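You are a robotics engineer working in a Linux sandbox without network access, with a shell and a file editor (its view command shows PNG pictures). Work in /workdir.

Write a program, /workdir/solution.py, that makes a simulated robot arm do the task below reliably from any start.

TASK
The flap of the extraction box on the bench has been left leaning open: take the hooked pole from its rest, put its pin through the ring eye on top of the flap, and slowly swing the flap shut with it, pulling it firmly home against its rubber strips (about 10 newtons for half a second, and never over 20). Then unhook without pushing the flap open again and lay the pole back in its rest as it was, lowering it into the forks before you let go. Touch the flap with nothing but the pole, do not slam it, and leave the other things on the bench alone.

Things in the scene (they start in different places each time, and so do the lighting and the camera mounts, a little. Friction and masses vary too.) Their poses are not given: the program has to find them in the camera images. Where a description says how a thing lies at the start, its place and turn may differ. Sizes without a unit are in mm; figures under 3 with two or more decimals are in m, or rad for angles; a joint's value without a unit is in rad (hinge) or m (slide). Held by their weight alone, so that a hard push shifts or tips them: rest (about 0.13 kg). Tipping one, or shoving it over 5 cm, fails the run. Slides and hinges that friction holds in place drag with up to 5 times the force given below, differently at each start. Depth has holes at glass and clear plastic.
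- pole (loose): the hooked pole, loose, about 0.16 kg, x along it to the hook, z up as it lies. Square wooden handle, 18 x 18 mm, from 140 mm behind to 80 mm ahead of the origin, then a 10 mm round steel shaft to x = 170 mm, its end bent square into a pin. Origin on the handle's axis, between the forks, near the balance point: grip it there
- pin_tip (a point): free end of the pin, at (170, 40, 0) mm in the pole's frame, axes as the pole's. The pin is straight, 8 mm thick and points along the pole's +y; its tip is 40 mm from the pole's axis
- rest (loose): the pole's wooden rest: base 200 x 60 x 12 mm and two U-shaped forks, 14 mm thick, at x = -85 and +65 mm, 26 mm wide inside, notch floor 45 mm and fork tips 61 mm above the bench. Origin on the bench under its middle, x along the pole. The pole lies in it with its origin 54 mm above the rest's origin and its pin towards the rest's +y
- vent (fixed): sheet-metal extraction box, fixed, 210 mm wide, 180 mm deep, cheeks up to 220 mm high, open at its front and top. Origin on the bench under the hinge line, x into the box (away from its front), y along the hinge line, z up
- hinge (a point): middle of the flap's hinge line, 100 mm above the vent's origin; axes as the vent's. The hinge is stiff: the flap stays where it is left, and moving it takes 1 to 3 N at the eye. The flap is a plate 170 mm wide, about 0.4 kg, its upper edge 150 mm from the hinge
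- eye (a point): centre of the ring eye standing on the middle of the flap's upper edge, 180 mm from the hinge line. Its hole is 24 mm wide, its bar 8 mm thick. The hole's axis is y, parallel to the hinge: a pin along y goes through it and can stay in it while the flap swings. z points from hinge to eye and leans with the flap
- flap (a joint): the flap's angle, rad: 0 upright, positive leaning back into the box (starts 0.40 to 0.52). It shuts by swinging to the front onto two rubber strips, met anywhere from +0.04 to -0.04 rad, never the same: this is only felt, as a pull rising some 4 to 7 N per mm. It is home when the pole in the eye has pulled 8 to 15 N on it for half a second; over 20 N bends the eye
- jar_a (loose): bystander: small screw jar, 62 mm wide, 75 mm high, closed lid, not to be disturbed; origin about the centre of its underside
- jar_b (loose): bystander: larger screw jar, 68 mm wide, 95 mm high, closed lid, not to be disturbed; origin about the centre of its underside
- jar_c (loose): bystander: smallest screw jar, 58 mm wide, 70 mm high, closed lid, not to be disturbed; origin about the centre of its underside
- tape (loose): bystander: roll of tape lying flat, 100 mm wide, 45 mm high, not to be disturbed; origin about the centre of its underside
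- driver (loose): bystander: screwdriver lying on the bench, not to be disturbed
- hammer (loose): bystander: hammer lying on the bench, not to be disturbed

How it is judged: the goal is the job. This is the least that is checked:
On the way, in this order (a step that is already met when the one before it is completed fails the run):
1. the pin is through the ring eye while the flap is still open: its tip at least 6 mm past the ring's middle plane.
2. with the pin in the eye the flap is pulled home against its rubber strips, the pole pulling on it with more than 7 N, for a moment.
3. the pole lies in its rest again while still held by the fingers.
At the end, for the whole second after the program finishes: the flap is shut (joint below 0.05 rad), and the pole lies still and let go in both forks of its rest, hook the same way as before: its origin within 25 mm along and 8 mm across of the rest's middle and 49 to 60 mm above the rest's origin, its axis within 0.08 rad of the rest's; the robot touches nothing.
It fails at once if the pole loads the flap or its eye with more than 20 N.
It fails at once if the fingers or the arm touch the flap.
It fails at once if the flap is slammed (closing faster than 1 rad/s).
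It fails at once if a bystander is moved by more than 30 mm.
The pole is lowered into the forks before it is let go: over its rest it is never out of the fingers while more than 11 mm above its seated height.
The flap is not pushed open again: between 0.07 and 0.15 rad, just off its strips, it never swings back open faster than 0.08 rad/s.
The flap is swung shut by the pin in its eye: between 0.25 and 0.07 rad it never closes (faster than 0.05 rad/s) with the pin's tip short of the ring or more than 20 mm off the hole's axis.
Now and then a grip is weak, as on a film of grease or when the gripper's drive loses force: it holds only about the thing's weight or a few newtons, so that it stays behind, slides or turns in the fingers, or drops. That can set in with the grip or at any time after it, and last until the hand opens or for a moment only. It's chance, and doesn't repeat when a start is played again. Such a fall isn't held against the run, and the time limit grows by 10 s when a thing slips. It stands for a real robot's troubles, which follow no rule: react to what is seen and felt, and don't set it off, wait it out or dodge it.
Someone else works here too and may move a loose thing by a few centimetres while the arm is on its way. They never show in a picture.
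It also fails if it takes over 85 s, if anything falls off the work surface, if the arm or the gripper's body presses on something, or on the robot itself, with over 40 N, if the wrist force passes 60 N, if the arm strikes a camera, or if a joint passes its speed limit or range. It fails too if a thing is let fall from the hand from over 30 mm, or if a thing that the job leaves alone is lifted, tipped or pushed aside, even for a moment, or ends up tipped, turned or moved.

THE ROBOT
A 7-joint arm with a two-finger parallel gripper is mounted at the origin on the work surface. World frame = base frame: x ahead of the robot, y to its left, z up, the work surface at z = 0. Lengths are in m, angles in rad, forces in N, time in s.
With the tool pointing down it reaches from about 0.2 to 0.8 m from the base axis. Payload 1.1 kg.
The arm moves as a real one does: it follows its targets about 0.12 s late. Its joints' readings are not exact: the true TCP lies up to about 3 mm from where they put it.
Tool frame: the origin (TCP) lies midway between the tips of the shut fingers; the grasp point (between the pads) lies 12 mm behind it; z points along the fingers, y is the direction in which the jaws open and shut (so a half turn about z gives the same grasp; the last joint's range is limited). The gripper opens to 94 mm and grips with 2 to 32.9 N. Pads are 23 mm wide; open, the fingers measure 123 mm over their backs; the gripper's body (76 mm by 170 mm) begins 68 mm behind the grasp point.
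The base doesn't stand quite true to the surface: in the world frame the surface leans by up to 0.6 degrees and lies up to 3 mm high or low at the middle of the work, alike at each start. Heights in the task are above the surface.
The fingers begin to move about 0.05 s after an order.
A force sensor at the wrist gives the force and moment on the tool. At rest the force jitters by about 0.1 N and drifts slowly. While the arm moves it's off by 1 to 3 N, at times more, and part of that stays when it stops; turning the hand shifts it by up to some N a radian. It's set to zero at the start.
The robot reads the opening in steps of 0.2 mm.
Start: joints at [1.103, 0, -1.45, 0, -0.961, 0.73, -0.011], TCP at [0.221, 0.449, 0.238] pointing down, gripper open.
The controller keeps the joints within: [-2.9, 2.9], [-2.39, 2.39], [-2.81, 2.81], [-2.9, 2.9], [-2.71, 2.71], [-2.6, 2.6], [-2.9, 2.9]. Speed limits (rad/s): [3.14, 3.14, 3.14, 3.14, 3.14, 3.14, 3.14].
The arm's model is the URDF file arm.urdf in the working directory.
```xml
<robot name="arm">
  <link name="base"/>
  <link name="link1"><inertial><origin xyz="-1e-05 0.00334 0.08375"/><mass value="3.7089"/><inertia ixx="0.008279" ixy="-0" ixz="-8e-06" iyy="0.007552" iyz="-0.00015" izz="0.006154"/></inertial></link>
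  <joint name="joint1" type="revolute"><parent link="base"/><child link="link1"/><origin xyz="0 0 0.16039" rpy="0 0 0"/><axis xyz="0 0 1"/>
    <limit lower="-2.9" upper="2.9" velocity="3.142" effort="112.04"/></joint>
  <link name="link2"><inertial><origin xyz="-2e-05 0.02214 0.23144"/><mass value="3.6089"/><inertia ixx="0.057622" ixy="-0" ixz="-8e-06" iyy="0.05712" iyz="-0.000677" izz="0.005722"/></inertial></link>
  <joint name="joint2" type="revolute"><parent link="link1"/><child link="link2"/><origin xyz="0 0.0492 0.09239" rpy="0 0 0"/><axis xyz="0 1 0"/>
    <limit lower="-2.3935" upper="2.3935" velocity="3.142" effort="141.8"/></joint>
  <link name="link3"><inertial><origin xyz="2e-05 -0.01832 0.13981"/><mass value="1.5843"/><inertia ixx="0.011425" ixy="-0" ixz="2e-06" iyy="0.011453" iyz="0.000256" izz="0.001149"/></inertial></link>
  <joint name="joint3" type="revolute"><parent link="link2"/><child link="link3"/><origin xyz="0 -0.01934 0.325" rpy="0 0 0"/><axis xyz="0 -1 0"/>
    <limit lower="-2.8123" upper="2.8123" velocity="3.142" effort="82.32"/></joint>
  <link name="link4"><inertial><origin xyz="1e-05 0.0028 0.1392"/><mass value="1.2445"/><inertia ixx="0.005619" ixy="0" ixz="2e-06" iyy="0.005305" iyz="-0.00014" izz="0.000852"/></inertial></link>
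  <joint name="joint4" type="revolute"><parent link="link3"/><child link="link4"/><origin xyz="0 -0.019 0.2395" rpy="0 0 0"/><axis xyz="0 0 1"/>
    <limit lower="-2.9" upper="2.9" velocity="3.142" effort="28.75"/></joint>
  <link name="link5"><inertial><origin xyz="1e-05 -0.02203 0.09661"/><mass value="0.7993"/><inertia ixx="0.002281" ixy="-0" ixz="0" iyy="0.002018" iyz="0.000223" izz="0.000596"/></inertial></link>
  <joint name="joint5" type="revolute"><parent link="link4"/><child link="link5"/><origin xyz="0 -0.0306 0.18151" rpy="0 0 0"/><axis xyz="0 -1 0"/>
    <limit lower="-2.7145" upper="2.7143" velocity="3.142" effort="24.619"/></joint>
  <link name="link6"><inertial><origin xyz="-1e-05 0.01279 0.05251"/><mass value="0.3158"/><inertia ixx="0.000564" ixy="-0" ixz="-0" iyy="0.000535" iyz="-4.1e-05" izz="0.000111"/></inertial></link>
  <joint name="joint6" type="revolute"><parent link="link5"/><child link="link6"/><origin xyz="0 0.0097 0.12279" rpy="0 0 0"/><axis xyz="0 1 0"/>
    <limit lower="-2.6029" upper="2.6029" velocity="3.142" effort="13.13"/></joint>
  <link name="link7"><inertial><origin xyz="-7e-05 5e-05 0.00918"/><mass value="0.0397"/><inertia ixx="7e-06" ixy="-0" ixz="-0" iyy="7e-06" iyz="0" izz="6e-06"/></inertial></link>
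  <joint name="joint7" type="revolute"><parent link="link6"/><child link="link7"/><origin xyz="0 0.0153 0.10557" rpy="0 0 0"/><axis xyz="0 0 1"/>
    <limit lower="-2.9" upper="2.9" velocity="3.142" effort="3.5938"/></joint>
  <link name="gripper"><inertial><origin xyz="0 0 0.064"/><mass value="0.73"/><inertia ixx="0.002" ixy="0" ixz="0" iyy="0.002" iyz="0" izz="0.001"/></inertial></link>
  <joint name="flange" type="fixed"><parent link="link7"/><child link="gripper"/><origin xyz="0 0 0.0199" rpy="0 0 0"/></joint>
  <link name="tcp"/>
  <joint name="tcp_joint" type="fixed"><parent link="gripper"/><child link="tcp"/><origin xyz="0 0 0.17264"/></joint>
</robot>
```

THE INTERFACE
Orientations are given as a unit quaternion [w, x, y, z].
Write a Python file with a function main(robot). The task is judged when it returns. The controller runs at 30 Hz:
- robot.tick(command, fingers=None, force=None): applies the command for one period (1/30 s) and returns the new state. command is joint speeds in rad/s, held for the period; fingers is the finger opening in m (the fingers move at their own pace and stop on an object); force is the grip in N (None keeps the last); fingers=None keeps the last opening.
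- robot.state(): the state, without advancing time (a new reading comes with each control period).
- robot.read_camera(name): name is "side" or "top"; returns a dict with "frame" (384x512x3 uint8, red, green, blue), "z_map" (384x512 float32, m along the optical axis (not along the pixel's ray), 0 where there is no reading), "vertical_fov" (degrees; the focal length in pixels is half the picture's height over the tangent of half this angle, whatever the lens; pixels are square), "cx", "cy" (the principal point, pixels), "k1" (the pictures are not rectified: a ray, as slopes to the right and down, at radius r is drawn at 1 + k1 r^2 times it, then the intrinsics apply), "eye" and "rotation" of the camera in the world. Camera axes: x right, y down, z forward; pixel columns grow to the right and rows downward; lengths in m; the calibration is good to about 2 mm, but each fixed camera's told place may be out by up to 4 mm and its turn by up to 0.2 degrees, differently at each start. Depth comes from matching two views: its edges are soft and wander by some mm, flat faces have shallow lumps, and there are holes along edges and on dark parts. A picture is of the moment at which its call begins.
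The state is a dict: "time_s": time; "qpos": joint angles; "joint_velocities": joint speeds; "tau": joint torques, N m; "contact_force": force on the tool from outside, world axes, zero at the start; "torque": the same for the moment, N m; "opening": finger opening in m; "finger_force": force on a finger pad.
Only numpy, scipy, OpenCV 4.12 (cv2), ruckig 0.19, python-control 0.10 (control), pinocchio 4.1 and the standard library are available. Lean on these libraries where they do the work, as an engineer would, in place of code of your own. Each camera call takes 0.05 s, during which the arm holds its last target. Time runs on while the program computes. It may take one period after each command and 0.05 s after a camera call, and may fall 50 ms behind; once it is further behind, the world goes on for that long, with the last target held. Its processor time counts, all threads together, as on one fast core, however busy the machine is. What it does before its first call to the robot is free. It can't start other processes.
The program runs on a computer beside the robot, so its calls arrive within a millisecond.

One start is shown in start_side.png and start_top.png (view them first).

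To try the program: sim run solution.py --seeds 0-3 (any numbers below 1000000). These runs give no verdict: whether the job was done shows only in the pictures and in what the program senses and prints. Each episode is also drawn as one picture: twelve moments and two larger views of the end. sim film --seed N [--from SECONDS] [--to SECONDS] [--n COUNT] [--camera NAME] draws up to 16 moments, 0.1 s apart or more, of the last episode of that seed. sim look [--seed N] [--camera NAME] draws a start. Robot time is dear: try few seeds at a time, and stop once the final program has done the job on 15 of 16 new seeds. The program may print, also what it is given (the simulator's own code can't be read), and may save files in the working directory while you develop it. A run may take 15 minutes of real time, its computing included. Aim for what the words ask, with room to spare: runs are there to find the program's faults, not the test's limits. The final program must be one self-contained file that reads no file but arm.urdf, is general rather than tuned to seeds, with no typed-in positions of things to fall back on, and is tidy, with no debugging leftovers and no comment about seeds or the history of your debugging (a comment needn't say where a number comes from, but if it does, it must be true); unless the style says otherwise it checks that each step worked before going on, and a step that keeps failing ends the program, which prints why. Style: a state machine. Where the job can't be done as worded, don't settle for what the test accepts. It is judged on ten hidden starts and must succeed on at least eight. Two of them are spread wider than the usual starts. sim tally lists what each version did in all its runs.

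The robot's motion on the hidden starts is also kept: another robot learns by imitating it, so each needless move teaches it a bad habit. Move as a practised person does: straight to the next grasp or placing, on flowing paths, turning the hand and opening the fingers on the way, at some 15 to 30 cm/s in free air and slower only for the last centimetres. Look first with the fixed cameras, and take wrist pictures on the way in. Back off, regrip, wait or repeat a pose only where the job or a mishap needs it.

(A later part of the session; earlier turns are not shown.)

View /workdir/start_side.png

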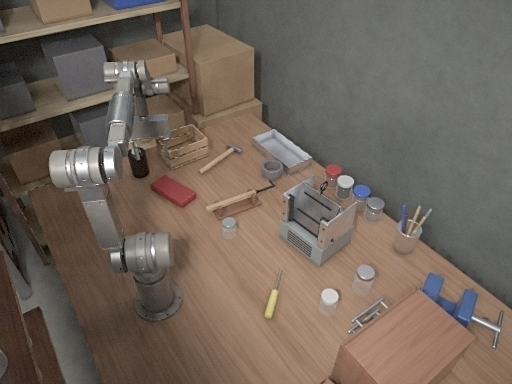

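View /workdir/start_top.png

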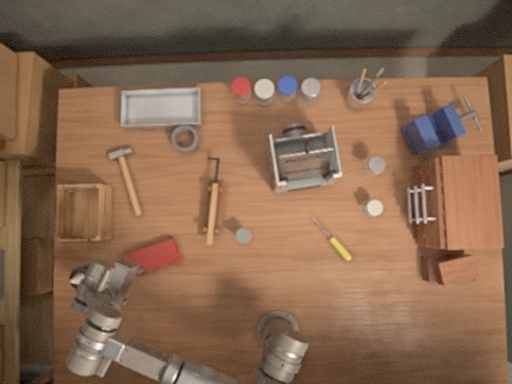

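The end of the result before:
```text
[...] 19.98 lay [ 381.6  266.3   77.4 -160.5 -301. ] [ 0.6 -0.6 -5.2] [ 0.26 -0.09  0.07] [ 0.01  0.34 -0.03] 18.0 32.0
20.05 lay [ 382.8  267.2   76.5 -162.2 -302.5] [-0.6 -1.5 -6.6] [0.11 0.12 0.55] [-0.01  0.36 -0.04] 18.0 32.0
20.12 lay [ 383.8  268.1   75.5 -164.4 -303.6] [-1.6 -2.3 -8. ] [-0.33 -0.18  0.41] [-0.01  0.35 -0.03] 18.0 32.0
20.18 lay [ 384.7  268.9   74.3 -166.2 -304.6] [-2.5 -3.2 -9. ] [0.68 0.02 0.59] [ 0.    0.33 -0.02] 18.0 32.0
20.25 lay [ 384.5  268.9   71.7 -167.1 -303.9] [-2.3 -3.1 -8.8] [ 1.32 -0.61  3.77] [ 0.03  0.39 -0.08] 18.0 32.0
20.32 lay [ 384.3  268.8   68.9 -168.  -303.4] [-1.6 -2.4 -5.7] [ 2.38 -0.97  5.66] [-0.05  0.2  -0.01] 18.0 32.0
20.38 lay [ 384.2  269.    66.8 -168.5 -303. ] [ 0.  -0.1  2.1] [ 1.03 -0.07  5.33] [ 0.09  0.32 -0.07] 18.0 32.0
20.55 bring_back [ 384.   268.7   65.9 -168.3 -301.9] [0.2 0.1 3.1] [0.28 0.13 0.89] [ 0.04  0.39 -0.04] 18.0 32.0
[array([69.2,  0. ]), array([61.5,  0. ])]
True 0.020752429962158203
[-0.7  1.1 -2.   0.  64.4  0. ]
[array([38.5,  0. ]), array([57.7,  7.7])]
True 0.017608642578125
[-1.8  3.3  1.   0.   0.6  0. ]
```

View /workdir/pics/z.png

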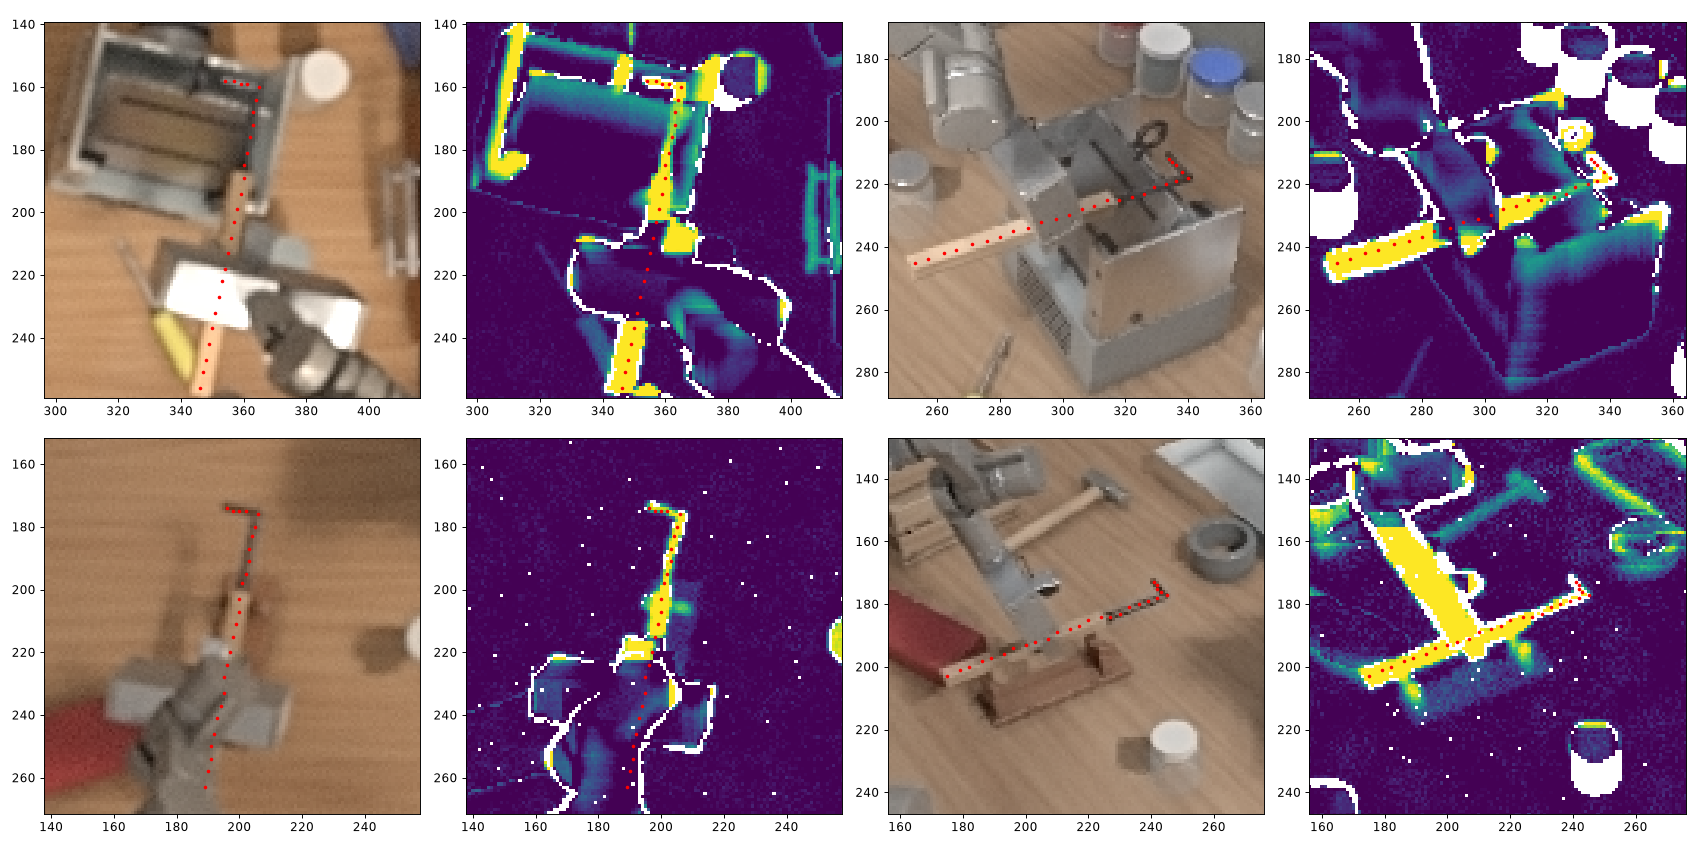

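```bash
cd /workdir; cat > dev/j.py <<'E'
import pickle,sys,numpy as np
import matplotlib; matplotlib.use('Agg'); import matplotlib.pyplot as plt
fig,ax=plt.subplots(7,3,figsize=(22,15))
for c,(k,t0,t1) in enumerate((('3843_595',18.9,22.8),('3843_595',6.5,11),('4036_345',18.5,21))):
    L=[l for l in pickle.load(open(f'data/r{k}.pkl','rb'))['log'] if t0<l['time_s']<t1]; g=lambda k:np.array([l[k] for l in L]); t=g('time_s')
    for j in range(7): ax[j,c].plot(t,g('qc')[:,j]*1e3,t,g('qpos')[:,j]*1e3,'.-'); ax[j,c].grid()
plt.tight_layout(); plt.savefig('pics/z.png',dpi=85)
E
python3 dev/j.py
```

View /workdir/pics/z.png

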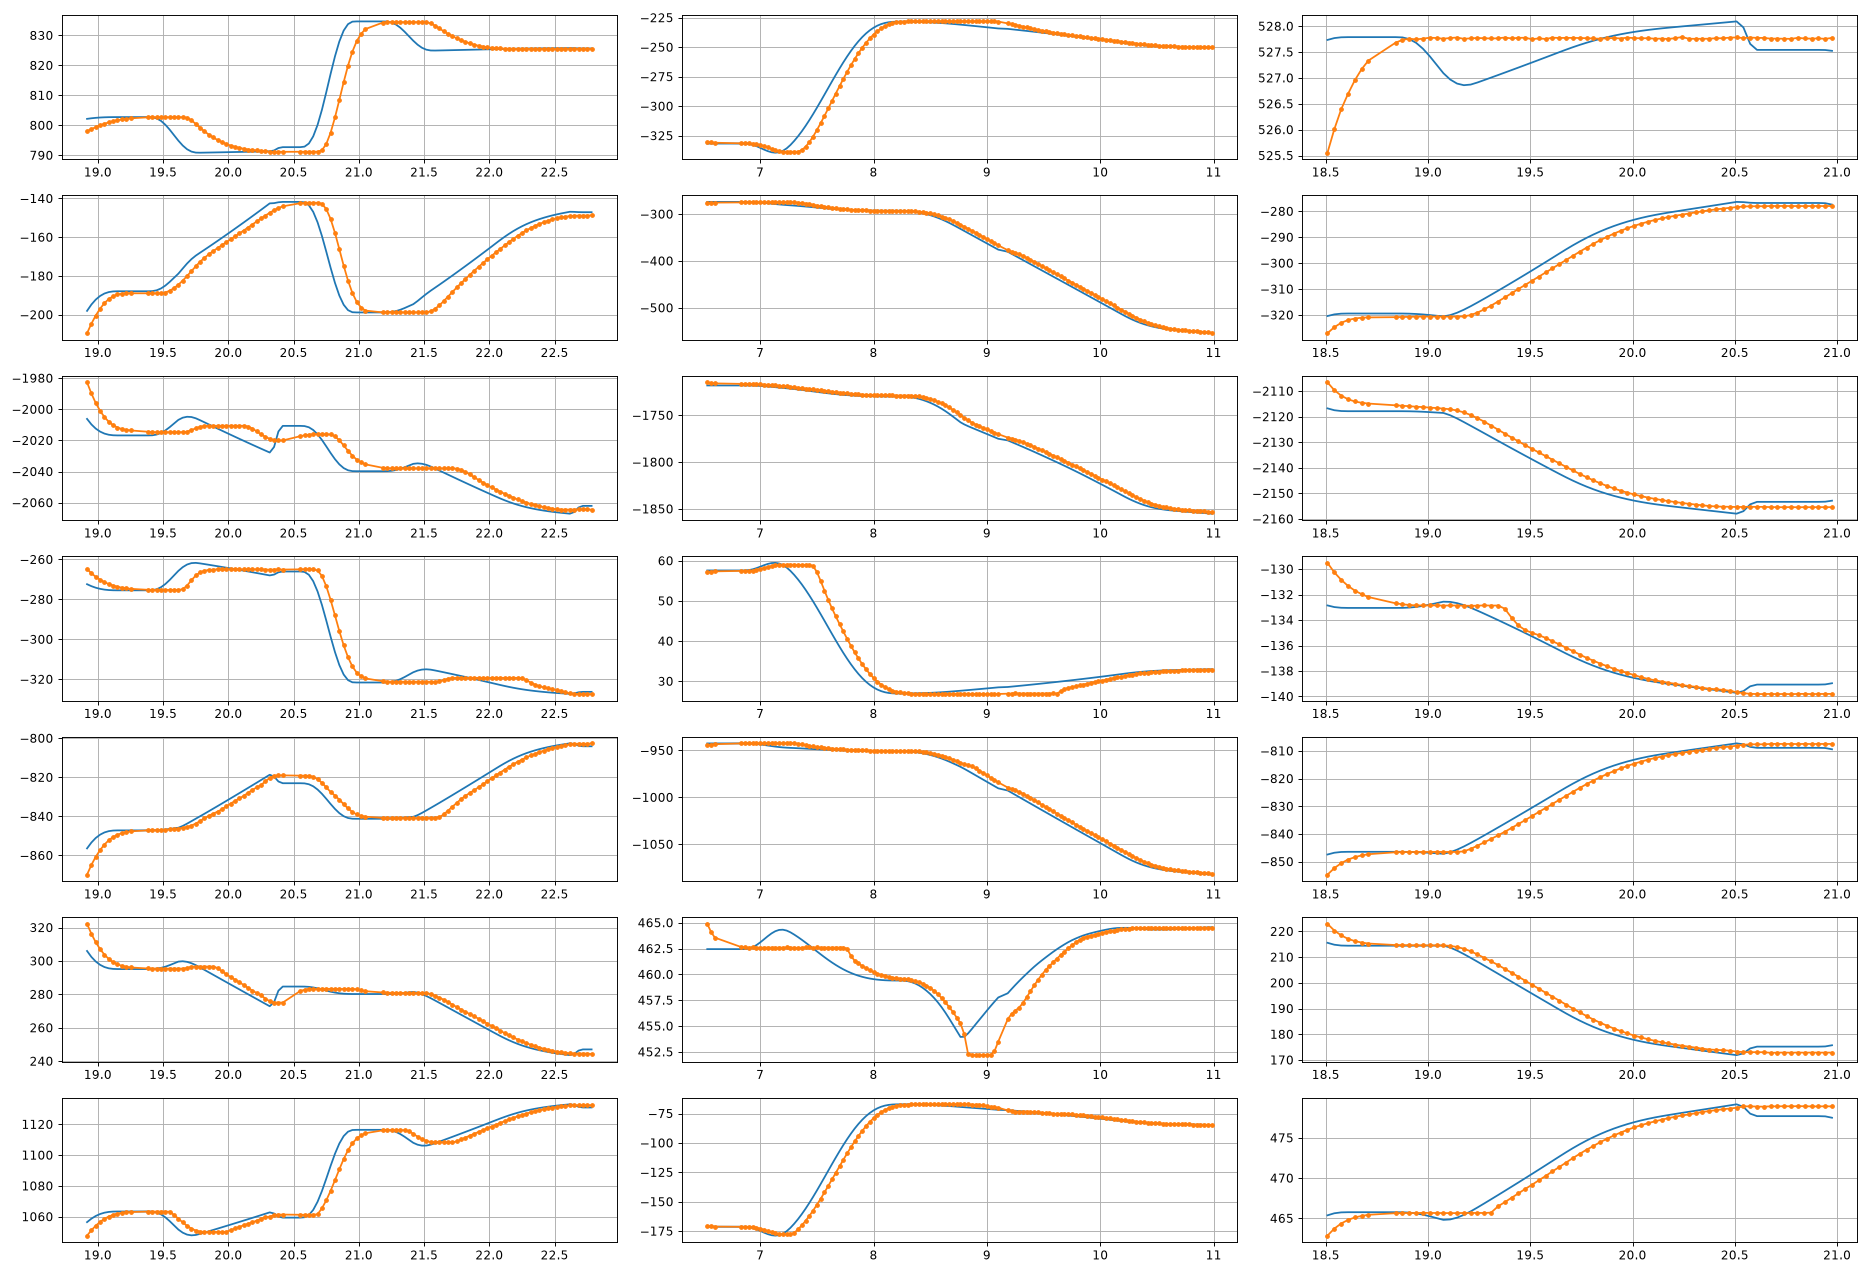

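```bash
cd /workdir; python3 - <<'E'
import pickle,glob,numpy as np
for f in sorted(glob.glob('data/r*.pkl')):
    L=pickle.load(open(f,'rb'))['log']; T=np.array([l['torque'] for l in L]); out=[]
    for i in range(6,len(L)):
        if L[i]['tag'] in('carry','bring_back'): out.append((round(np.linalg.norm(T[i]-np.median(T[i-5:i],0)),2),L[i]['tag'][0],round(L[i]['time_s'],1)))
    print(f,[(float(a),b,c) for a,b,c in sorted(out)[::-1][:4]])
E
```

```text
data/r3614_463.pkl [(0.11, 'c', 5.8), (0.11, 'b', 19.0), (0.1, 'c', 5.7), (0.1, 'b', 19.0)]
data/r3712_401.pkl [(0.1, 'c', 4.2), (0.1, 'c', 4.1), (0.09, 'b', 18.8), (0.09, 'b', 17.4)]
data/r3715_503.pkl [(0.15, 'b', 17.9), (0.13, 'c', 4.9), (0.1, 'c', 5.1), (0.1, 'c', 5.0)]
data/r3721_384.pkl [(0.4, 'c', 4.5), (0.18, 'c', 4.6), (0.11, 'c', 4.4), (0.1, 'c', 4.6)]
data/r3742_461.pkl [(0.39, 'c', 6.1), (0.14, 'c', 4.0), (0.13, 'c', 4.1), (0.13, 'c', 4.1)]
data/r3751_610.pkl [(0.12, 'c', 4.7), (0.1, 'c', 6.3), (0.1, 'c', 4.6), (0.09, 'c', 4.7)]
data/r3760_661.pkl [(0.14, 'c', 6.3), (0.12, 'c', 4.4), (0.11, 'c', 4.5), (0.09, 'c', 6.4)]
data/r3789_456.pkl [(0.15, 'b', 17.5), (0.13, 'c', 4.4), (0.12, 'c', 6.0), (0.11, 'c', 6.1)]
data/r3843_595.pkl [(0.17, 'b', 20.6), (0.16, 'b', 20.6), (0.12, 'c', 4.0), (0.12, 'b', 18.1)]
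data/r3875_472.pkl [(0.14, 'c', 6.5), (0.13, 'c', 4.5), (0.12, 'c', 4.5), (0.11, 'c', 6.5)]
data/r3885_398.pkl [(0.11, 'c', 4.1), (0.09, 'c', 4.2), (0.09, 'b', 16.7), (0.09, 'b', 16.2)]
data/r3924_371.pkl [(0.13, 'c', 4.4), (0.12, 'c', 6.6), (0.12, 'c', 6.5), (0.11, 'c', 4.3)]
data/r3992_558.pkl [(0.12, 'c', 4.1), (0.11, 'c', 4.2), (0.11, 'b', 18.0), (0.11, 'b', 16.7)]
data/r4013_346.pkl [(0.1, 'c', 4.6), (0.1, 'c', 4.5), (0.09, 'c', 6.4), (0.08, 'c', 4.7)]
data/r4036_345.pkl [(0.13, 'b', 16.4), (0.1, 'c', 6.1), (0.1, 'c', 4.4), (0.1, 'b', 16.4)]
data/r4045_594.pkl [(0.12, 'c', 4.2), (0.12, 'c', 4.2), (0.1, 'c', 6.5), (0.1, 'c', 4.3)]
```

```bash
cd /workdir; python3 - <<'E'
s=open('solution.py').read()
def R(a,b):
    global s
    assert s.count(a)==1,a
    s=s.replace(a,b)
def between(a,b,new):
    global s
    i,j=s.index(a),s.index(b); s=s[:i]+new+s[j:]
R("TIME_LIMIT = 85.0\n","")
R("TRAVEL_SPEED = 0.17             # mean speed of a move in free air","TRAVEL_SPEED = 0.21             # sets the duration of moves in free air; they peak near 0.3 m/s")
R("(1.25 * TRAVEL_SPEED)","TRAVEL_SPEED")
R("""OVER_EYE = 0.045                # the hook crosses the ring this far above its centre
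""","""OVER_EYE = 0.045                # the hook crosses the ring this far above its centre
OVER_SEAT = 0.030               # the pole is lined up with the forks this far above its seat
""")
between("def refine(scene","def refine_pose",'''class Pixels:
    """The pixels on and around some things, each a (solid, pose), to compare trial poses with."""

    def __init__(self, views, things, beside=(), margin=0.012):
        bulky = not things[0][0].thin
        self.samples = []
        for view in views:
            camera = view.camera
            outline = camera.project(np.vstack([to_outer(T, solid.corners) for solid, T in things]))[0]
            pad = round(margin * camera.focal) + 1
            (u0, v0), (u1, v1) = np.maximum(outline.min(0) - pad, 0), outline.max(0) + pad
            area = np.s_[v0:v1:1 + bulky, u0:u1:1 + bulky]
            rays, depth = camera.rays[area].reshape(-1, 3), view.depth[area].ravel()
            gap = np.vstack([solid.trace(T, camera, rays)[0] for solid, T in things]).min(0)
            use = (gap < margin) & (depth > 0)
            behind = (camera.bench_depth if bulky else view.backdrop)[area].ravel()[use]
            for solid, T in beside:
                behind = solid.draw(T, camera, rays[use], behind)
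            self.samples.append((camera, rays[use], depth[use], behind, view.noise[area].ravel()[use]))

    def errors(self, things):
        errors = []
        for camera, rays, depth, drawn, noise in self.samples:
            for solid, T in things:
                drawn = solid.draw(T, camera, rays, drawn)
            errors.append((drawn - depth) / noise)
        return np.concatenate(errors)


def refine(scene, views, spread, beside=()):
    """The step that fits `scene(step)`, a list of (solid, pose), to the views.

    `spread` is how far each element of the step, laid out like pose vectors, may be expected to go; zero keeps
    it fixed. `beside` lists known things that lie close by."""
    spread = np.array(spread, float)
    free = spread > 0
    unit = np.where(np.arange(len(spread)) % 6 < 3, 0.001, 0.006)[free]
    pixels = Pixels(views, scene(0 * spread), beside)

    def step_of(x):
        step = 0 * spread
        step[free] = x * unit
        return step

    def misfit(x):
        return np.r_[x * unit / spread[free], pixels.errors(scene(step_of(x)))]

    limit = 3 * spread[free] / unit
    return step_of(least_squares(misfit, 0 * limit, lambda x: approx_fprime(x, misfit, 0.25), (-limit, limit),
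                                 'dogbox', loss='soft_l1', x_scale=5., ftol=1e-3, max_nfev=8).x)


''')
R("views, spread, beside)[0])","views, spread, beside))")
R("0, 0, 0, 0.1])[0]","0, 0, 0, 0.1])")
between("def search_fallen_pole","# --------------------------------------------------------------------------------------------------------- arm",'''def search_fallen_pole(views, before, beside):
    """The pole wherever and however it lies, among the thin things that are new since the views `before`."""
    points = np.vstack([view.points(0.010, 0.3, view.thin() & (old.depth - view.depth > 0.010))
                        for view, old in zip(views, before)])
    points = points[HAND.distance(to_local(views[0].hand, points)) > 0.02]
    if len(points) < 20:
        return None
    a, b = points[np.random.default_rng(0).integers(len(points), size=(2, 20000))]
    length = np.linalg.norm(b - a, axis=1)
    use = np.flatnonzero((length > 0.08) & (length < 0.25))[:600]
    if not len(use):
        return None
    axis = (b - a)[use] / length[use, None]
    rotations = Rotation.from_euler('ZY', np.c_[np.arctan2(axis[:, 1], axis[:, 0]), -np.arcsin(axis[:, 2])])
    origins = a[use] - 0.007 * UP + axis * np.arange(-0.08, 0.141, 0.02)[:, None, None]
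    pole = best_pose(POLE, views, rotations.as_matrix(), origins)
    spread = [0.01, 0.01, 0.01, 0.1, 0.1, 0]
    pole = refine_pose(POLE, views, pole, spread, beside)
    if to_outer(pole, POLE.marks[[0, -1]])[:, 2].max() < 0.022:
        pole, spread = pose([*pole.translation[:2], 0.009], to_vector(pole)[3]), [0.01, 0.01, 0, 0.1, 0, 0]
    # The axis is known by now; the pixels around it decide which end the hook is on and which way the pin points.
    pixels = Pixels(views, [(POLE, pole * pose((x, 0, 0))) for x in (-0.08, 0.08)], beside, 0.045)
    trials = [pole * pose((x, 0, 0), yaw) for x in np.arange(-0.1, 0.1, 0.006) for yaw in (0, np.pi)]

    def misfit(T):
        return np.log1p(pixels.errors([(POLE, T)]) ** 2 / 4).sum()

    pole = min(trials, key=lambda T: misfit(T) + misfit(T * pose(roll=np.pi)))
    pole = min((refine_pose(POLE, views, pole * pose(roll=quarter * np.pi / 2), spread, beside)
                for quarter in range(4)), key=misfit)
    return pole if is_at(POLE, views, pole) else None


''')
R("""        self.forces = [np.array(self.state['contact_force'])]
        self.zero = self.drift = self.forces[0]
""","""        self.history = [self.state] * 6
        self.zero = self.drift = np.array(self.state['contact_force'])
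""")
between("    def tare(self)","    def holds(self)",'''    def recent(self, key):
        return np.array([state[key] for state in self.history])

    def tare(self):
        self.zero = self.recent('contact_force').mean(0)

    def force(self):
        """Force on the hand since the last tare."""
        return self.recent('contact_force')[-2:].mean(0) - self.zero

    def jolt(self):
        """Size of the force that has come up in the last half second, free of the sensor's slow offsets."""
        return np.linalg.norm(self.force() + self.zero - self.drift)

    def twitched(self):
        """Whether the grip has just slackened, or the load has jerked in it."""
        torque, squeeze = self.recent('torque'), self.recent('finger_force')
        return squeeze[-1] < squeeze[-3] - 6 or np.linalg.norm(torque[-1] - np.median(torque[:-1], axis=0)) > 0.23

''')
between("    def halt(self)","        self.velocity += 0.5",'''    def halt(self):
        """Drop all motion and stay where the hand is now, which takes the load off a contact."""
        self.strokes, self.velocity = [], np.zeros(3)
        self.move(self.hand(), 3 * DT, axes=slice(3))

    def brake(self):
        """Come gently to a stop along the path."""
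        for pace in np.linspace(0.85, 0.1, 6):
            self.tick(pace=pace)
        self.strokes = []

    def tick(self, velocity=(0, 0, 0), pace=1.):
        """One control period: advance the strokes and ease into `velocity` on top of them."""
        dt = pace * DT
        for step, duration, time in self.strokes:
            self.target = self.target + step * (self.progress(time + dt, duration) - self.progress(time, duration))
        self.strokes = [(step, duration, time + dt) for step, duration, time in self.strokes if time + dt < duration]
''')
R("""        self.forces = self.forces[-9:] + [np.array(self.state['contact_force'])]
        self.drift = self.drift + (self.forces[-1] - self.drift) * DT / 0.5
""","""        self.history = self.history[1:] + [self.state]
        self.drift = self.drift + (self.state['contact_force'] - self.drift) * DT / 0.5
""")
between("    def run(self, leave","    def wait(self",'''    def run(self, leave=0., bump=np.inf):
        """Follow the strokes until `leave` seconds of them remain. False, and halted, on a jolt of `bump` N."""
        while self.remaining() > leave:
            self.tick()
            if self.jolt() > bump:
                self.halt()
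                return False
        return True

''')
s=s[:s.index("class Job:")]+'''class Job:
    """The state machine. Each state is a method that does one step, checks it and returns the next state.

    The usual way: survey, reach, close, lift, carry, aim, hook, swing, press, unhook, bring_back, lay, release.
    After a mishap: take_stock, check_pull, find_pole. A grip that has gone bad is renewed in the rest."""
    MOST_VISITS = 7

    def __init__(self, robot):
        self.robot, self.model = robot, pin.buildModelFromUrdf('arm.urdf')
        self.cameras, self.arm, self.first_views, self.start = {}, None, None, None
        self.vent = self.rest = self.pole = None    # poses as last seen; the pole's while it lay free
        self.angle = None                           # of the flap
        self.grip = None                            # the pole's pose in the hand
        self.first_grip = None                      # the same when the fingers closed
        self.side = 1                               # -1 if the pole, after a fall, is held upside down
        self.slips = 0                              # pulls that have faltered with the present grip
        self.drag = 0.                              # pull that moves the flap
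        self.pressed = False                        # the flap has been pulled home

    def run(self):
        state, visits = self.survey, Counter()
        while state:
            visits[state] += 1
            if visits[state] > self.MOST_VISITS:
                raise Failed(f'the step "{state.__name__}" keeps failing')
            state = state()

    # ---- seeing

    def look(self, names=('top', 'side'), frames=1):
        views = []
        for name in names:
            shots = [self.robot.read_camera(name) for _ in range(frames)]
            if name not in self.cameras:
                self.cameras[name] = Camera(shots[0])
            count = np.maximum(sum(shot['z_map'] > 0 for shot in shots), 1)
            depth = (sum(shot['z_map'] for shot in shots) / count).astype('f4')
            views.append(View(self.cameras[name], depth, self.arm and self.arm.hand()))
        return views

    def see_rest(self, views, pole=None):
        """Find the rest at or near its last place. With the pole over it, its turn is kept unless it has moved."""
        beside = [(POLE, pole)] if pole is not None else []
        moved = not is_at(REST, views, self.rest)
        rest = search_near(REST, views, self.rest) if moved else self.rest
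        rest = refine_pose(REST, views, rest, [0.01, 0.01, 0, 0.03 if moved or not beside else 0, 0, 0], beside)
        if not is_at(REST, views, rest):
            return False
        self.rest = rest
        return True

    def see_pole(self, views):
        """Find the lying pole at or near its last place. If it lay in the rest, the rest may have gone with it."""
        pole, rest = search_near(POLE, views, self.pole), self.rest
        if np.linalg.norm(pole.translation - self.pole.translation) < 0.008 and is_at(POLE, views, self.pole):
            pole = self.pole
        elif self.seated(self.pole) and not is_at(REST, views, rest):
            rest = pole * self.pole.actInv(rest)
        pole = refine_pose(POLE, views, pole, [0.01, 0.01, 0.002, 0.03, 0, 0], [(REST, rest)])
        if not is_at(POLE, views, pole):
            return False
        if np.any(np.abs(to_vector(self.pole.actInv(pole)))[:4] > [0.003, 0.002, 0.004, 0.025]):
            self.pole, self.rest = pole, rest
        return True

    def see_grip(self, views):
        """Measure the pole's pose in the hand, however it has slid or turned between the pads."""
        if not self.arm.holds():
            return False
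        hand = views[0].hand
        pole = hand * self.grip
        pads = to_outer(hand, self.grip.translation * [0, 1, 0])
        turns = Rotation.from_euler('y', np.arange(-22, 23)[:, None] * 0.05).as_matrix()
        rotations = (pole.rotation @ turns)[:, None]
        held_at = to_local(pole, pads) + np.arange(-20, 13)[:, None] * [0.006, 0, 0]
        pole = best_pose(POLE, views, rotations, pads - held_at @ rotations[:, 0].swapaxes(1, 2), pole)
        pole = refine_pose(POLE, views, pole, [0.01, 0.005, 0.005, 0, 0.05, 0], [(REST, self.rest)])
        if not is_at(POLE, views, pole):
            return False
        self.grip = hand.actInv(pole)
        return True

    def seated(self, pole):
        x, y, z, yaw, pitch, roll = np.abs(to_vector((self.rest * pose((0, 0, SEAT_HEIGHT))).actInv(pole)))
        return x < 0.022 and y < 0.008 and z < 0.006 and max(yaw, pitch, np.sin(roll)) < 0.08

    def grip_is_good(self):
        x, _, z, _, pitch, _ = np.abs(to_vector(self.first_grip.actInv(self.grip)))
        return x < 0.035 and z < 0.014 and pitch < 0.2 and self.slips < 2

    def pin_point(self, hand):
        """The pin's root in the vent's frame."""
        return to_local(self.vent, to_outer(hand * self.grip, PIN_ROOT))

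    # ---- moving

    def grasp_pose(self):
        """Hand on the pole's origin, leaning back so that the cameras see the hook, and clear of other things."""
        x, y, z, yaw, pitch, _ = to_vector(self.pole)
        points = self.first_views[0].points(0.075 if z > 0.04 else 0.02, 0.3)
        points = points[np.linalg.norm(points - self.pole.translation, axis=1) < 0.25][::2]

        def clearance(hand):
            return min(HAND.distance(to_local(shifted(hand, rise * UP), points)).min(initial=0.012)
                       for rise in (0, 0.05, 0.1))

        leans = (0.3, 0.45, 0.15, 0.6) if z > 0.02 else (0.2, 0, 0.35)
        return max((pose((x, y, max(z, 0.016)), yaw, np.clip(pitch - lean, -0.75, 0.3)) for lean in leans),
                   key=clearance)

    def hand_for(self, pole, point, slack):
        """The hand's pose that puts a `point` of the held pole where it is in the pose `pole`.

        The hand is left as it is turned where less than `slack` (yaw, pitch, roll) is wanting, and never leans far."""
        pole = pole * pose(roll=0 if self.side > 0 else np.pi)
        angles, now = to_vector(pole * self.grip.inverse())[3:], self.arm.goal()[3:]
        angles[1] = np.clip(angles[1], -0.75, 0.3)
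        hand = pose((0, 0, 0), *np.where(np.abs(angles - now) < slack, now, angles))
        return shifted(hand, to_outer(pole, point) - to_outer(hand * self.grip, point))

    def hand_beside_eye(self):
        root = eye_point(self.angle) + [0, self.side * BESIDE_EYE, 0]
        return self.hand_for(self.vent * pose(root - PIN_ROOT), PIN_ROOT, (0.02, 0.2, 0.02))

    def hand_at_seat(self):
        """The hand's pose with the pole seated, off-centre if the fingers would otherwise meet a fork."""
        held_at = self.grip.inverse().translation * [1, 0, 0]
        along = np.clip(np.clip(held_at[0], -0.05, 0.03) - held_at[0], -0.008, 0.02)
        return self.hand_for(self.rest * pose((along, 0, SEAT_HEIGHT)), held_at, (0.012, 0.035, 0.02))

    def sag(self, hand):
        """How far below the fingers the held pole's lower end is."""
        ends = to_outer(hand * self.grip, np.array([PIN_ROOT, [-0.14, 0, 0]]))
        return max(hand.translation[2] - ends[:, 2].min(), 0)

    def travel(self, goal):
        """Carry the pole up, over the ring and the box, and down to `goal`. False, and stopped, on a mishap."""
        arm, here = self.arm, from_vector(self.arm.goal())
        if np.linalg.norm((here.translation - goal.translation)[:2]) < 0.035:
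            arm.move(goal, travel_time(here, goal))
        else:
            sag = self.sag(here) if self.grip_is_good() else max(self.sag(here), 0.085)     # a loose pole may droop
            rise = max(eye_point(self.angle)[2] + OVER_EYE + sag - here.translation[2], 0)
            if rise > 0.005:
                arm.nudge(rise * UP, 0.4 + rise / TRAVEL_SPEED)
            over = from_vector(np.r_[to_vector(goal)[:2], arm.goal()[2], to_vector(goal)[3], arm.goal()[4:]])
            duration = travel_time(from_vector(arm.goal()), over)
            delay = max(arm.remaining() - 0.8, min(arm.remaining(), 0.1))
            arm.move(over, duration, delay)
            arm.move(goal, max(travel_time(over, goal), 0.65), delay + 0.72 * duration)
        started = arm.state['time_s']
        while arm.remaining() > 0:
            arm.tick()
            settled = arm.state['time_s'] > started + 0.25
            if settled and arm.jolt() > 7:
                arm.halt()
                return False
            if not arm.holds() or settled and arm.twitched():
                arm.brake()
                return False
        return True

    def slide_pin(self, across):
        """Move the pin along the hole's axis, giving way sideways to the ring. False if it is blocked."""
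        arm, axes = self.arm, self.vent.rotation
        distance = self.side * across - self.pin_point(from_vector(arm.goal()))[1]
        arm.nudge(distance * axes[:, 1], 1.3, delay=max(arm.remaining() - 0.4, 0))
        while arm.remaining() > 0:
            force = arm.force() @ axes
            arm.tick(axes @ (0.003 * (force - np.clip(force, -1.5, 1.5)) * [1, 0, 1]))
            if np.linalg.norm(arm.force()) > 5.5 or not arm.holds():
                arm.halt()
                return False
        return True

    def pull(self, speed):
        """One period of drawing the pin along the eye's arc, yielding vertically. Returns the pull and the eye's x."""
        arm, axes = self.arm, self.vent.rotation
        x = self.pin_point(from_vector(arm.target))[0] + EYE_PLAY
        taut = self.pin_point(arm.hand())[0] + EYE_PLAY < eye_point(self.angle)[0]
        slope = x / np.sqrt(EYE_RADIUS ** 2 - x * x) if taut else 0.
        arm.tick(axes @ [-speed, 0, speed * slope + 0.0015 * arm.force()[2]])
        return arm.force() @ axes[:, 0], self.pin_point(arm.hand())[0] + EYE_PLAY

    def has_slid(self):
        """Look whether the pole has slid out through the fingers since it was last measured."""
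        before = self.grip
        seen = self.see_grip(self.look(['top']))
        slide, self.grip = before.actInv(self.grip).translation[0], before
        return not seen or abs(slide) > 0.007

    # ---- the usual states

    def survey(self):
        top, side = views = self.first_views = self.look(frames=2)
        benches = [to_vector(view.camera.bench) for view in views]
        self.arm = Arm(self.robot, self.model, from_vector(np.mean(benches, axis=0)))
        self.start = self.arm.hand()
        yaws = np.arange(-1, 1.01, 0.05)
        vent = search_standing(VENT, [top], top.points(0.205, 0.22), (0.052, 0, 0), yaws[::2])
        fits = [fit_vent(view, vent, 0.46) for view in views]
        eyes = [to_outer(T, eye_point(angle)) for T, angle in fits]
        offset = (eyes[1] - eyes[0]) * [0.5, 0.5, 0]
        if np.linalg.norm(offset) > 0.012 or not is_at(FLAP, [top], flap_pose(*fits[0])):
            raise Failed('the extraction box is not found')
        # Both cameras are moved halfway, so that they agree on where the eye is.
        top.camera.pose, side.camera.pose = shifted(top.camera.pose, offset), shifted(side.camera.pose, -offset)
        self.vent, self.angle = shifted(fits[0][0], offset), fits[0][1]

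        pole = search_standing(POLE, [top], top.points(0.055, 0.07, top.thin()), (0, 0, SEAT_HEIGHT), yaws)
        under = pose((0, 0, -SEAT_HEIGHT))
        self.pole = refine_pose(POLE, views, pole, [0.02, 0.01, 0, 0.05, 0, 0], [(REST, pole * under)])
        self.rest = self.pole * under
        if not is_at(POLE, views, self.pole) or not self.see_rest(views, self.pole):
            raise Failed('the pole is not found in its rest')
        return self.reach

    def reach(self):
        """Bring the open hand round the handle, looking again on the way down in case the pole was moved."""
        arm, grasp, level = self.arm, self.grasp_pose(), [0, 1, 3, 4, 5]
        arm.fingers = OPENING
        duration = travel_time(arm.hand(), grasp)
        arm.move(grasp, duration, axes=level)
        arm.move(shifted(grasp, 0.045 * UP), 0.85 * duration, (0.3 if self.seated(self.pole) else 0.7) * duration)
        if not arm.run(0.4, bump=7) or not self.see_pole(self.look()):
            return self.find_pole
        grasp = self.grasp_pose()
        error = np.linalg.norm((to_vector(grasp) - arm.goal())[:2])
        arm.move(grasp, 0.45 + 6 * error, axes=level)
        arm.move(grasp, 0.8, delay=0.05 + 8 * error)
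        if not arm.run(bump=5) and arm.hand().translation[2] > grasp.translation[2] + 0.006:
            print('the fingers met something on the way down')
            return self.find_pole
        return self.close

    def close(self):
        arm = self.arm
        arm.fingers = 0.
        for _ in range(20):
            arm.tick()
            if arm.state['finger_force'] > 1 and np.ptp(arm.recent('opening')[-4:]) < 0.0005:
                break
        if not arm.holds():
            print('the fingers closed on nothing')
            return self.find_pole
        x, _, z, _, pitch, roll = to_vector(arm.hand().actInv(self.pole))
        self.side, self.slips = 1 if np.cos(roll) > 0 else -1, 0
        # The pads centre and square the handle.
        self.grip = self.first_grip = pose((x, 0, z), 0, pitch, 0 if self.side > 0 else np.pi)
        return self.lift

    def lift(self):
        """Start straight up and see that the pole comes along; if it lags, set it down and take hold afresh."""
        arm, grasp = self.arm, from_vector(self.arm.goal())
        rise = eye_point(self.angle)[2] + OVER_EYE - self.pole.translation[2]
        arm.nudge(rise * UP, 0.4 + rise / TRAVEL_SPEED)
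        while arm.hand().translation[2] < grasp.translation[2] + 0.025:
            arm.tick()
        views = self.look(['top'])
        if not (arm.holds() and is_at(POLE, views, views[0].hand * self.grip)):
            arm.halt()
            arm.wait(0.2)
            if not (self.see_grip(self.look()) and self.grip_is_good()):
                print('the pole did not come up properly')
                if not arm.holds():
                    return self.find_pole
                arm.move(grasp, 0.9)
                arm.run(bump=8)
                return self.regrip
        return self.bring_back if self.pressed else self.carry

    def carry(self):
        return self.aim if self.travel(shifted(self.hand_beside_eye(), 0.012 * UP)) else self.take_stock

    def aim(self):
        """Measure the pin against the ring and start it towards the hole's axis."""
        arm = self.arm
        arm.wait(0.1)
        if not self.see_grip(self.look(frames=2)) or not self.grip_is_good():
            return self.take_stock
        beside = self.hand_beside_eye()
        error = to_vector(beside) - arm.goal()
        if np.linalg.norm(error[:3]) > 0.03 or error[2] > 0.002:
            return self.carry
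        arm.tare()
        arm.move(beside, 0.55)
        return self.hook

    def hook(self):
        arm = self.arm
        if self.slide_pin(IN_EYE):
            return self.swing
        print('the pin did not go into the eye')
        arm.nudge((self.side * BESIDE_EYE - self.pin_point(arm.hand())[1]) * self.vent.rotation[:, 1], 0.6)
        arm.run()
        self.angle = flap_angle(self.look(), self.vent)
        return self.carry

    def swing(self):
        """Swing the flap until just short of the strips. The pole is looked at once, and whenever the pull sags."""
        arm = self.arm
        eye = looked = self.pin_point(arm.hand())[0] + EYE_PLAY
        pulls, sound, speed = [], None, 0.
        while eye > 0.012:
            speed = min(speed + 0.1 * DT, SWING_SPEED, FEEL_SPEED + 2.5 * max(eye - 0.014, 0))
            pull, eye = self.pull(speed)
            pulls.append(pull)
            self.drag = np.median(pulls[-5:])
            if np.linalg.norm(arm.force()) > 16 or not arm.holds():
                return self.check_pull
            due = looked - eye > 0.02 if sound is None else looked - eye > 0.008 and self.drag < 0.75 * sound
            if due:
                if self.has_slid() or sound is None and max(pulls) < 1:
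                    return self.check_pull
                looked, sound = eye, self.drag
        return self.press

    def press(self):
        """Feel for the strips and hold the flap against them."""
        wanted, held = np.clip(self.drag + 3, HOME_PULL, 14), 0.
        pulls = [self.arm.force() @ self.vent.rotation[:, 0]] * 4
        for _ in range(round(12 / DT)):
            coming = pulls[-1] + 1.5 * (pulls[-1] - pulls[-4])      # the pull when the arm has caught up
            pull, eye = self.pull(np.clip(0.0013 * (wanted - coming), -FEEL_SPEED, FEEL_SPEED))
            pulls.append(pull)
            held = held + DT if abs(pull - wanted) < 1.3 else 0.
            if held > HOME_TIME:
                print(f'flap pulled home with {pull:.1f} N')
                self.pressed = True
                return self.unhook
            if eye < -0.019 or pull < min(max(pulls), wanted) - 3 or not self.arm.holds():
                break
        return self.check_pull

    def unhook(self):
        """Ease the pin back to the middle of the hole, draw it out sideways and see that the flap is shut."""
        arm = self.arm
        arm.halt()
        arm.nudge(EYE_PLAY * self.vent.rotation[:, 0], 0.6)
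        arm.run(0.2)
        for _ in range(3):
            arm.wait(0.2)
            if self.slide_pin(BESIDE_EYE) or not arm.holds():
                break
            force = arm.force() @ self.vent.rotation * [1, 0, 1]
            arm.nudge(self.vent.rotation @ np.clip(0.001 * force, -0.003, 0.003), 0.3)
        else:
            raise Failed('the pin does not come out of the eye')
        views = self.look()
        self.see_rest(views)
        self.angle = flap_angle(views, self.vent)
        if self.pressed and self.angle > 0.07:
            print('the flap is not shut')
            self.pressed = False
        if not self.see_grip(views):
            return self.take_stock
        return self.carry if not self.pressed and self.grip_is_good() else self.bring_back

    def bring_back(self):
        seat = self.hand_at_seat()
        height = OVER_SEAT + 0.5 * self.sag(seat)
        if not self.grip_is_good() and self.arm.goal()[2] > 0.2:
            height = 0.11           # a loose pole may hang lower by the time it gets there
        return self.lay if self.travel(shifted(seat, height * UP)) else self.take_stock

    def lay(self):
        """Line the pole up with the forks as both are seen now, and lower it until it bears on them."""
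        arm = self.arm
        arm.wait(0.1)
        views = self.look()
        if not self.see_grip(views) or not self.see_rest(views, views[0].hand * self.grip):
            return self.take_stock
        seat = self.hand_at_seat()
        error, sag = to_vector(seat) - arm.goal(), 0.5 * self.sag(seat)
        height = -error[2]
        if np.linalg.norm(error[:2]) > 0.012 or abs(error[4]) > 0.15 or not -0.01 < height - OVER_SEAT - sag < 0.03:
            return self.bring_back
        arm.tare()
        arm.move(seat, 0.4, axes=[0, 1, 3, 4, 5])
        forks = np.array([[-0.085, 0, 0], [0.065, 0, 0]])
        # A pole that still slants meets one fork early and is pressed level between the pads.
        while arm.force()[2] < (9 if 0.004 < height < sag else 2.7) and height > -0.006 and arm.holds():
            astray = to_outer(arm.hand() * self.grip, forks) - to_outer(seat * self.grip, forks)
            astray = np.abs(astray @ self.rest.rotation[:, 1]).max() if 0.014 < height - sag < 0.028 else 0.
            arm.tick(-min(0.006 + 2 * max(height - 0.002, 0), 0.035) * np.clip(2 - astray / 0.001, 0.2, 1) * UP)
            height = arm.hand().translation[2] - seat.translation[2]
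        borne = arm.force()[2] > 2
        arm.halt()
        arm.wait(0.15)
        if borne and abs(height) < 0.005 and sag < 0.006:
            self.pole = arm.hand() * self.grip
        elif self.see_grip(self.look()) and self.seated(arm.hand() * self.grip):
            self.pole = arm.hand() * self.grip
        else:
            print('the pole did not go into the forks')
            return self.take_stock
        x, y, _, yaw, _, _ = to_vector(self.pole)
        self.pole = pose((x, y, SEAT_HEIGHT), yaw, 0, 0 if self.side > 0 else np.pi)
        return self.release if self.pressed else self.regrip

    def release(self):
        """Let go, rise clear and see that the pole lies in its rest."""
        arm = self.arm
        arm.fingers = OPENING
        arm.wait(0.25)
        arm.nudge(0.08 * UP, 0.8)
        arm.run()
        views = self.look()
        if not (self.see_pole(views) and self.see_rest(views, self.pole) and self.seated(self.pole)):
            print('the pole does not lie properly in its rest')
            return self.find_pole
        if self.side < 0:
            raise Failed('the flap is shut, but the pole turned over in a fall and lies with its pin the other way')
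        print('done: the flap is shut and the pole is back in its rest')
        return None

    # ---- states after a mishap

    def take_stock(self):
        """See what the hand holds, and how."""
        self.arm.wait(0.15)
        seen = self.see_grip(self.look(frames=2))
        if not self.arm.holds():
            print('the pole has left the fingers')
            return self.find_pole
        good = seen and self.grip_is_good()
        print('the grip still serves' if good else 'the pole has turned or slid in the fingers')
        return self.carry if good and not self.pressed else self.bring_back

    def check_pull(self):
        """The pull went wrong. Pull on if the pin is in the eye and the grip still serves, else unhook."""
        self.arm.halt()
        self.arm.wait(0.2)
        views = self.look(frames=2)
        if not self.arm.holds():
            return self.take_stock
        self.see_grip(views)
        self.slips += 1
        self.angle = flap_angle(views, self.vent)
        print(f'the pull faltered with the flap at {self.angle:.2f} rad')
        x, _, z = self.pin_point(self.arm.hand()) - eye_point(self.angle)
        return self.swing if np.hypot(x, z) < 0.014 and self.grip_is_good() else self.unhook

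    def regrip(self):
        """With the pole set down, open the hand and take hold afresh."""
        arm = self.arm
        arm.fingers = OPENING
        arm.wait(0.3)
        if not self.see_pole(self.look()):
            return self.find_pole
        grasp = self.grasp_pose()
        arm.move(grasp, travel_time(arm.hand(), grasp))
        return self.close if arm.run(bump=6) else self.find_pole

    def find_pole(self):
        """Open the hand, raise it and look for the pole; if it is hidden, draw the arm aside and look again."""
        arm = self.arm
        arm.halt()
        arm.fingers = OPENING
        arm.wait(0.2)
        for height, aside in ((0.12, False), (0.32, False), (0.32, True)):
            rise = height - arm.goal()[2]
            if rise > 0:
                arm.nudge(rise * UP, 0.4 + rise / TRAVEL_SPEED)
            if aside:
                arm.move(self.start, travel_time(arm.hand(), self.start), axes=[0, 1, 3, 4, 5])
            arm.run()
            views = self.look(frames=2)
            if self.see_pole(views):
                break
            self.see_rest(views)
            pole = search_fallen_pole(views, self.first_views, [(REST, self.rest)]) if height > 0.3 else None
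            if pole is not None:
                self.pole = pole
                break
        else:
            raise Failed('the pole is not found')
        if abs(self.pole.rotation[2, 2]) < 0.7:
            raise Failed('the pole has fallen on its side or end, and cannot be used as it would be gripped')
        self.angle = flap_angle(views, self.vent)
        return self.reach


def main(robot):
    try:
        Job(robot).run()
    except Failed as reason:
        print(f'stopped: {reason}')
'''
open('solution.py','w').write(s)
E
sed -i 's/clear_view turn_over/regrip/' dev/mk.py
sed -i 's/search_fallen_pole(vs,j.first_views)/search_fallen_pole(vs,j.first_views,[(REST,j.rest)])/' dev/f.py
ls data/r3760_661.pkl; python3 dev/mk.py "('carry',0.8,3,99)"; sim run dev/run.py --seeds 16-17 | grep -v -e drawn -e printed;  python3 dev/mk.py "('carry',1.3,0,0.5)"; sim run dev/run.py --seeds 18-19 | grep -v -e printed
```

```text
data/r3760_661.pkl
seed 16: ran (31.88 s, 0.27 s of it while the program computed)
  peaks (forces smoothed over 0.04 s; joint_speed as a share of its limit): {'wrist_N': 11.53, 'joint_speed': 0.69}
      0.4 survey vent [495.5  13.9 -74.9] 0.420 pole [ 500.6  220.1   54.  -113.4] in rest [ 5.9  0.8 54.   0. ]
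      3.6 reach pole [ 500.6  220.1   54.  -113.4    0.     0. ]
       INJECT 5.28
    the pole has turned or slid in the fingers
      5.8 take_stock dgrip [  3.4  -0.5  -5.6   0.  237.5] flap 0.420 F [-3.2  1.4 -2.1]
      7.9 bring_back 
      8.1 lay dgrip [ -2.5  -1.3  -2.    0.  718.4] flap 0.420 F [-1.7  1.8 -2.9] in rest [ -7.2   2.  166.6   8.3]
      8.7 bring_back 
     11.4 lay dgrip [ -1.7  -2.6  -2.    0.  450.5] flap 0.420 F [-1.1  0.   5.5] in rest [ 0.8  0.9 53.3 10.3]
     15.7 aim dgrip [ 2.7 -2.   0.9  0.  -4.4] flap 0.420 F [ 0.2 -0.1  0.2]
     17.2 hook maxF 0.8 drag 0.0 pin [ 73.1 -18.9 265.7] F [0.3 0.4 0.2]
     19.4 swing maxF 7.8 drag 6.1 pin [  4.  -18.9 280.8] F [ 6.2  0.5 -0.4]
    flap pulled home with 11.5 N
     22.1 press maxF 11.7 drag 6.1 pin [ -5.8 -18.9 281. ] F [11.5  0.5 -0.4]
     24.1 unhook dgrip [-1.3 -2.5  1.8  0.   0.8] flap 0.013 F [0.3 0.1 0.2]
     27.0 bring_back 
     29.3 lay dgrip [ 1.9 -2.  -2.6  0.  24.9] flap 0.013 F [-1.6 -0.3  6.9] in rest [ 1.2  0.7 51.2  0.4]
    done: the flap is shut and the pole is back in its rest
     30.5 release rest [ 493.7  217.1 -104.2] in rest [ 1.4  0.6 54.   0.4]
    log 3633_463 min finger force 3.0
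seed 17: ran (36.28 s, 0.23 s of it while the program computed)
  peaks (forces smoothed over 0.04 s; joint_speed as a share of its limit): {'wrist_N': 11.15, 'joint_speed': 0.68}
      0.4 survey vent [ 541.9 -172.   -62.2] 0.496 pole [ 466.5  268.7   54.  -153.1] in rest [12.1 -0.2 54.   0. ]
      3.3 reach pole [ 466.5  268.7   54.  -153.1    0.     0. ]
       INJECT 5.02
    the pole has turned or slid in the fingers
      5.6 take_stock dgrip [ 0.  0.  0.  0. -0.] flap 0.496 F [ 2.4 -1.1 -0.7]
      7.4 bring_back 
      7.6 lay dgrip [ -1.6  -0.1  -4.9   0.  361.3] flap 0.496 F [ 2.5 -0.9  0.3] in rest [ 0.6  2.5 81.5  8.8]
      8.1 bring_back 
      8.2 lay dgrip [ -4.2   1.5  -6.5   0.  716.3] flap 0.496 F [ 2.2 -0.8 -0.1] in rest [-3.1  0.8 80.2  7.3]
      8.8 bring_back 
      8.9 lay dgrip [  -4.3    0.2   -6.4    0.  1014.4] flap 0.496 F [ 2.2 -0.5  0. ] in rest [  0.    0.8 111.8  14.8]
      9.4 bring_back 
     13.3 lay dgrip [ -3.9  -0.1  -7.    0.  449.4] flap 0.496 F [-1.5 -0.2  5.2] in rest [-1.  -0.2 52.1  8.8]
     18.5 aim dgrip [ 1.8  0.3 -1.2  0.  -7.5] flap 0.496 F [-0.1  0.2  0.1]
     20.0 hook maxF 1.2 drag 0.0 pin [ 86.2 -19.1 259.6] F [-0.4  0.1 -0.1]
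     22.4 swing maxF 6.4 drag 4.5 pin [  3.7 -20.1 277.1] F [ 4.3 -0.2  1.2]
    flap pulled home with 10.8 N
     25.8 press maxF 11.0 drag 4.5 pin [-13.4 -18.6 279.5] F [10.8 -0.1 -0.5]
     27.8 unhook dgrip [ 0.8 -0.4  0.4 -0.  -5.3] flap -0.017 F [-0.2  0.2  0.1]
     31.4 bring_back 
     33.7 lay dgrip [ 0.9  0.1 -2.2 -0.   7.1] flap -0.017 F [-1.9 -0.6  7.4] in rest [ 1.   0.9 51.7  0.4]
    done: the flap is shut and the pole is back in its rest
     34.9 release rest [ 452.6  270.1 -170.8] in rest [ 1.6  0.1 54.   0.4]
    log 3805_739 min finger force 3.0
2 run
seed 18: ran (30.32 s, 0.54 s of it while the program computed)
  peaks (forces smoothed over 0.04 s; joint_speed as a share of its limit): {'wrist_N': 10.2, 'joint_speed': 0.65}
      0.4 survey vent [ 591.2    4.9 -206.9] 0.472 pole [399.2 232.   54.  295.8] in rest [ 9.2 -0.7 54.   0. ]
      3.2 reach pole [399.2 232.   54.  295.8  -0.    0. ]
       INJECT 5.38
    the pole has left the fingers
      6.0 take_stock dgrip [ 0.  0.  0.  0. -0.] flap 0.472 F [3.5 0.6 0.2]
      7.3 find_pole pole [ 290.6 -145.8    9.   942.8   -0.  3141.6]
     11.3 reach pole [ 290.6 -145.8    9.   942.8   -0.  3141.6]
     15.0 aim dgrip [-1.7 -3.6  2.7  0.  -1.6] flap 0.486 F [0.1 0.2 0.3]
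     16.5 hook maxF 1.6 drag 0.0 pin [ 84.6  19.1 260.5] F [0.1 0.  0.7]
     18.9 swing maxF 5.8 drag 4.1 pin [  3.8  19.1 278.5] F [4.1 0.4 0.1]
    flap pulled home with 10.1 N
     21.5 press maxF 10.2 drag 4.1 pin [ -3.9  18.9 279.5] F [10.1  0.  -0.8]
     23.5 unhook dgrip [-4.9 -4.   1.   0.  -6.1] flap 0.035 F [0.1 0.2 0.5]
     25.9 bring_back 
     27.7 lay dgrip [ -3.   -1.8  -1.1  -0.  -14.3] flap 0.035 F [-2.1 -0.8  9.2] in rest [ 1.5  0.3 55.2  0.2]
    stopped: the flap is shut, but the pole turned over in a fall and lies with its pin the other way
    log 4053_520 min finger force 0.0
seed 19: ran (35.02 s, 0.42 s of it while the program computed)
  peaks (forces smoothed over 0.04 s; joint_speed as a share of its limit): {'wrist_N': 10.13, 'joint_speed': 0.29}
      0.3 survey vent [ 517.5 -114.5 -218.6] 0.450 pole [479.4 203.8  54.   18.8] in rest [ 2.3  0.5 54.   0. ]
      3.5 reach pole [479.4 203.8  54.   18.8  -0.    0. ]
    the pole did not come up properly
      5.7 find_pole pole [474.7 201.9  54.1   2.6  -0.    0. ]
      7.0 reach pole [474.7 201.9  54.1   2.6  -0.    0. ]
       INJECT 9.21
    the pole has left the fingers
      9.8 take_stock dgrip [ 0.  0.  0.  0. -0.] flap 0.447 F [ 0.8 -1.5  0.2]
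     11.0 find_pole pole [443.6  10.4   9.   44.   -0.    0. ]
     14.4 reach pole [443.6  10.4   9.   44.   -0.    0. ]
     17.6 aim dgrip [ 0.9  3.  -1.2  0.   6.7] flap 0.447 F [-0.1  0.2  0.2]
     19.1 hook maxF 1.0 drag 0.0 pin [ 78.4 -18.9 263.7] F [0.4 0.2 0.4]
     21.4 swing maxF 7.9 drag 6.1 pin [  3.9 -17.3 278.8] F [ 6.2  1.2 -0.8]
    flap pulled home with 10.1 N
     25.3 press maxF 10.4 drag 6.1 pin [-11.5 -18.  278.4] F [10.1  1.7 -0.5]
     27.3 unhook dgrip [-0.5  3.  -1.7  0.   0.3] flap -0.002 F [ 0.1 -0.1  0.7]
     30.4 bring_back 
     32.5 lay dgrip [-1.3  0.1 -0.2 -0.   5. ] flap -0.002 F [-1.8 -0.6  7.3] in rest [ 1.2  0.5 53.9  0.2]
    done: the flap is shut and the pole is back in its rest
     33.7 release rest [477.  202.8  10.1] in rest [ 0.5  0.9 54.   0.2]
    log 3957_464 min finger force 0.0
seed 18 drawn, picture: /workdir/pics/film_45_18.png
seed 19 drawn, picture: /workdir/pics/film_45_19.png
2 run
```

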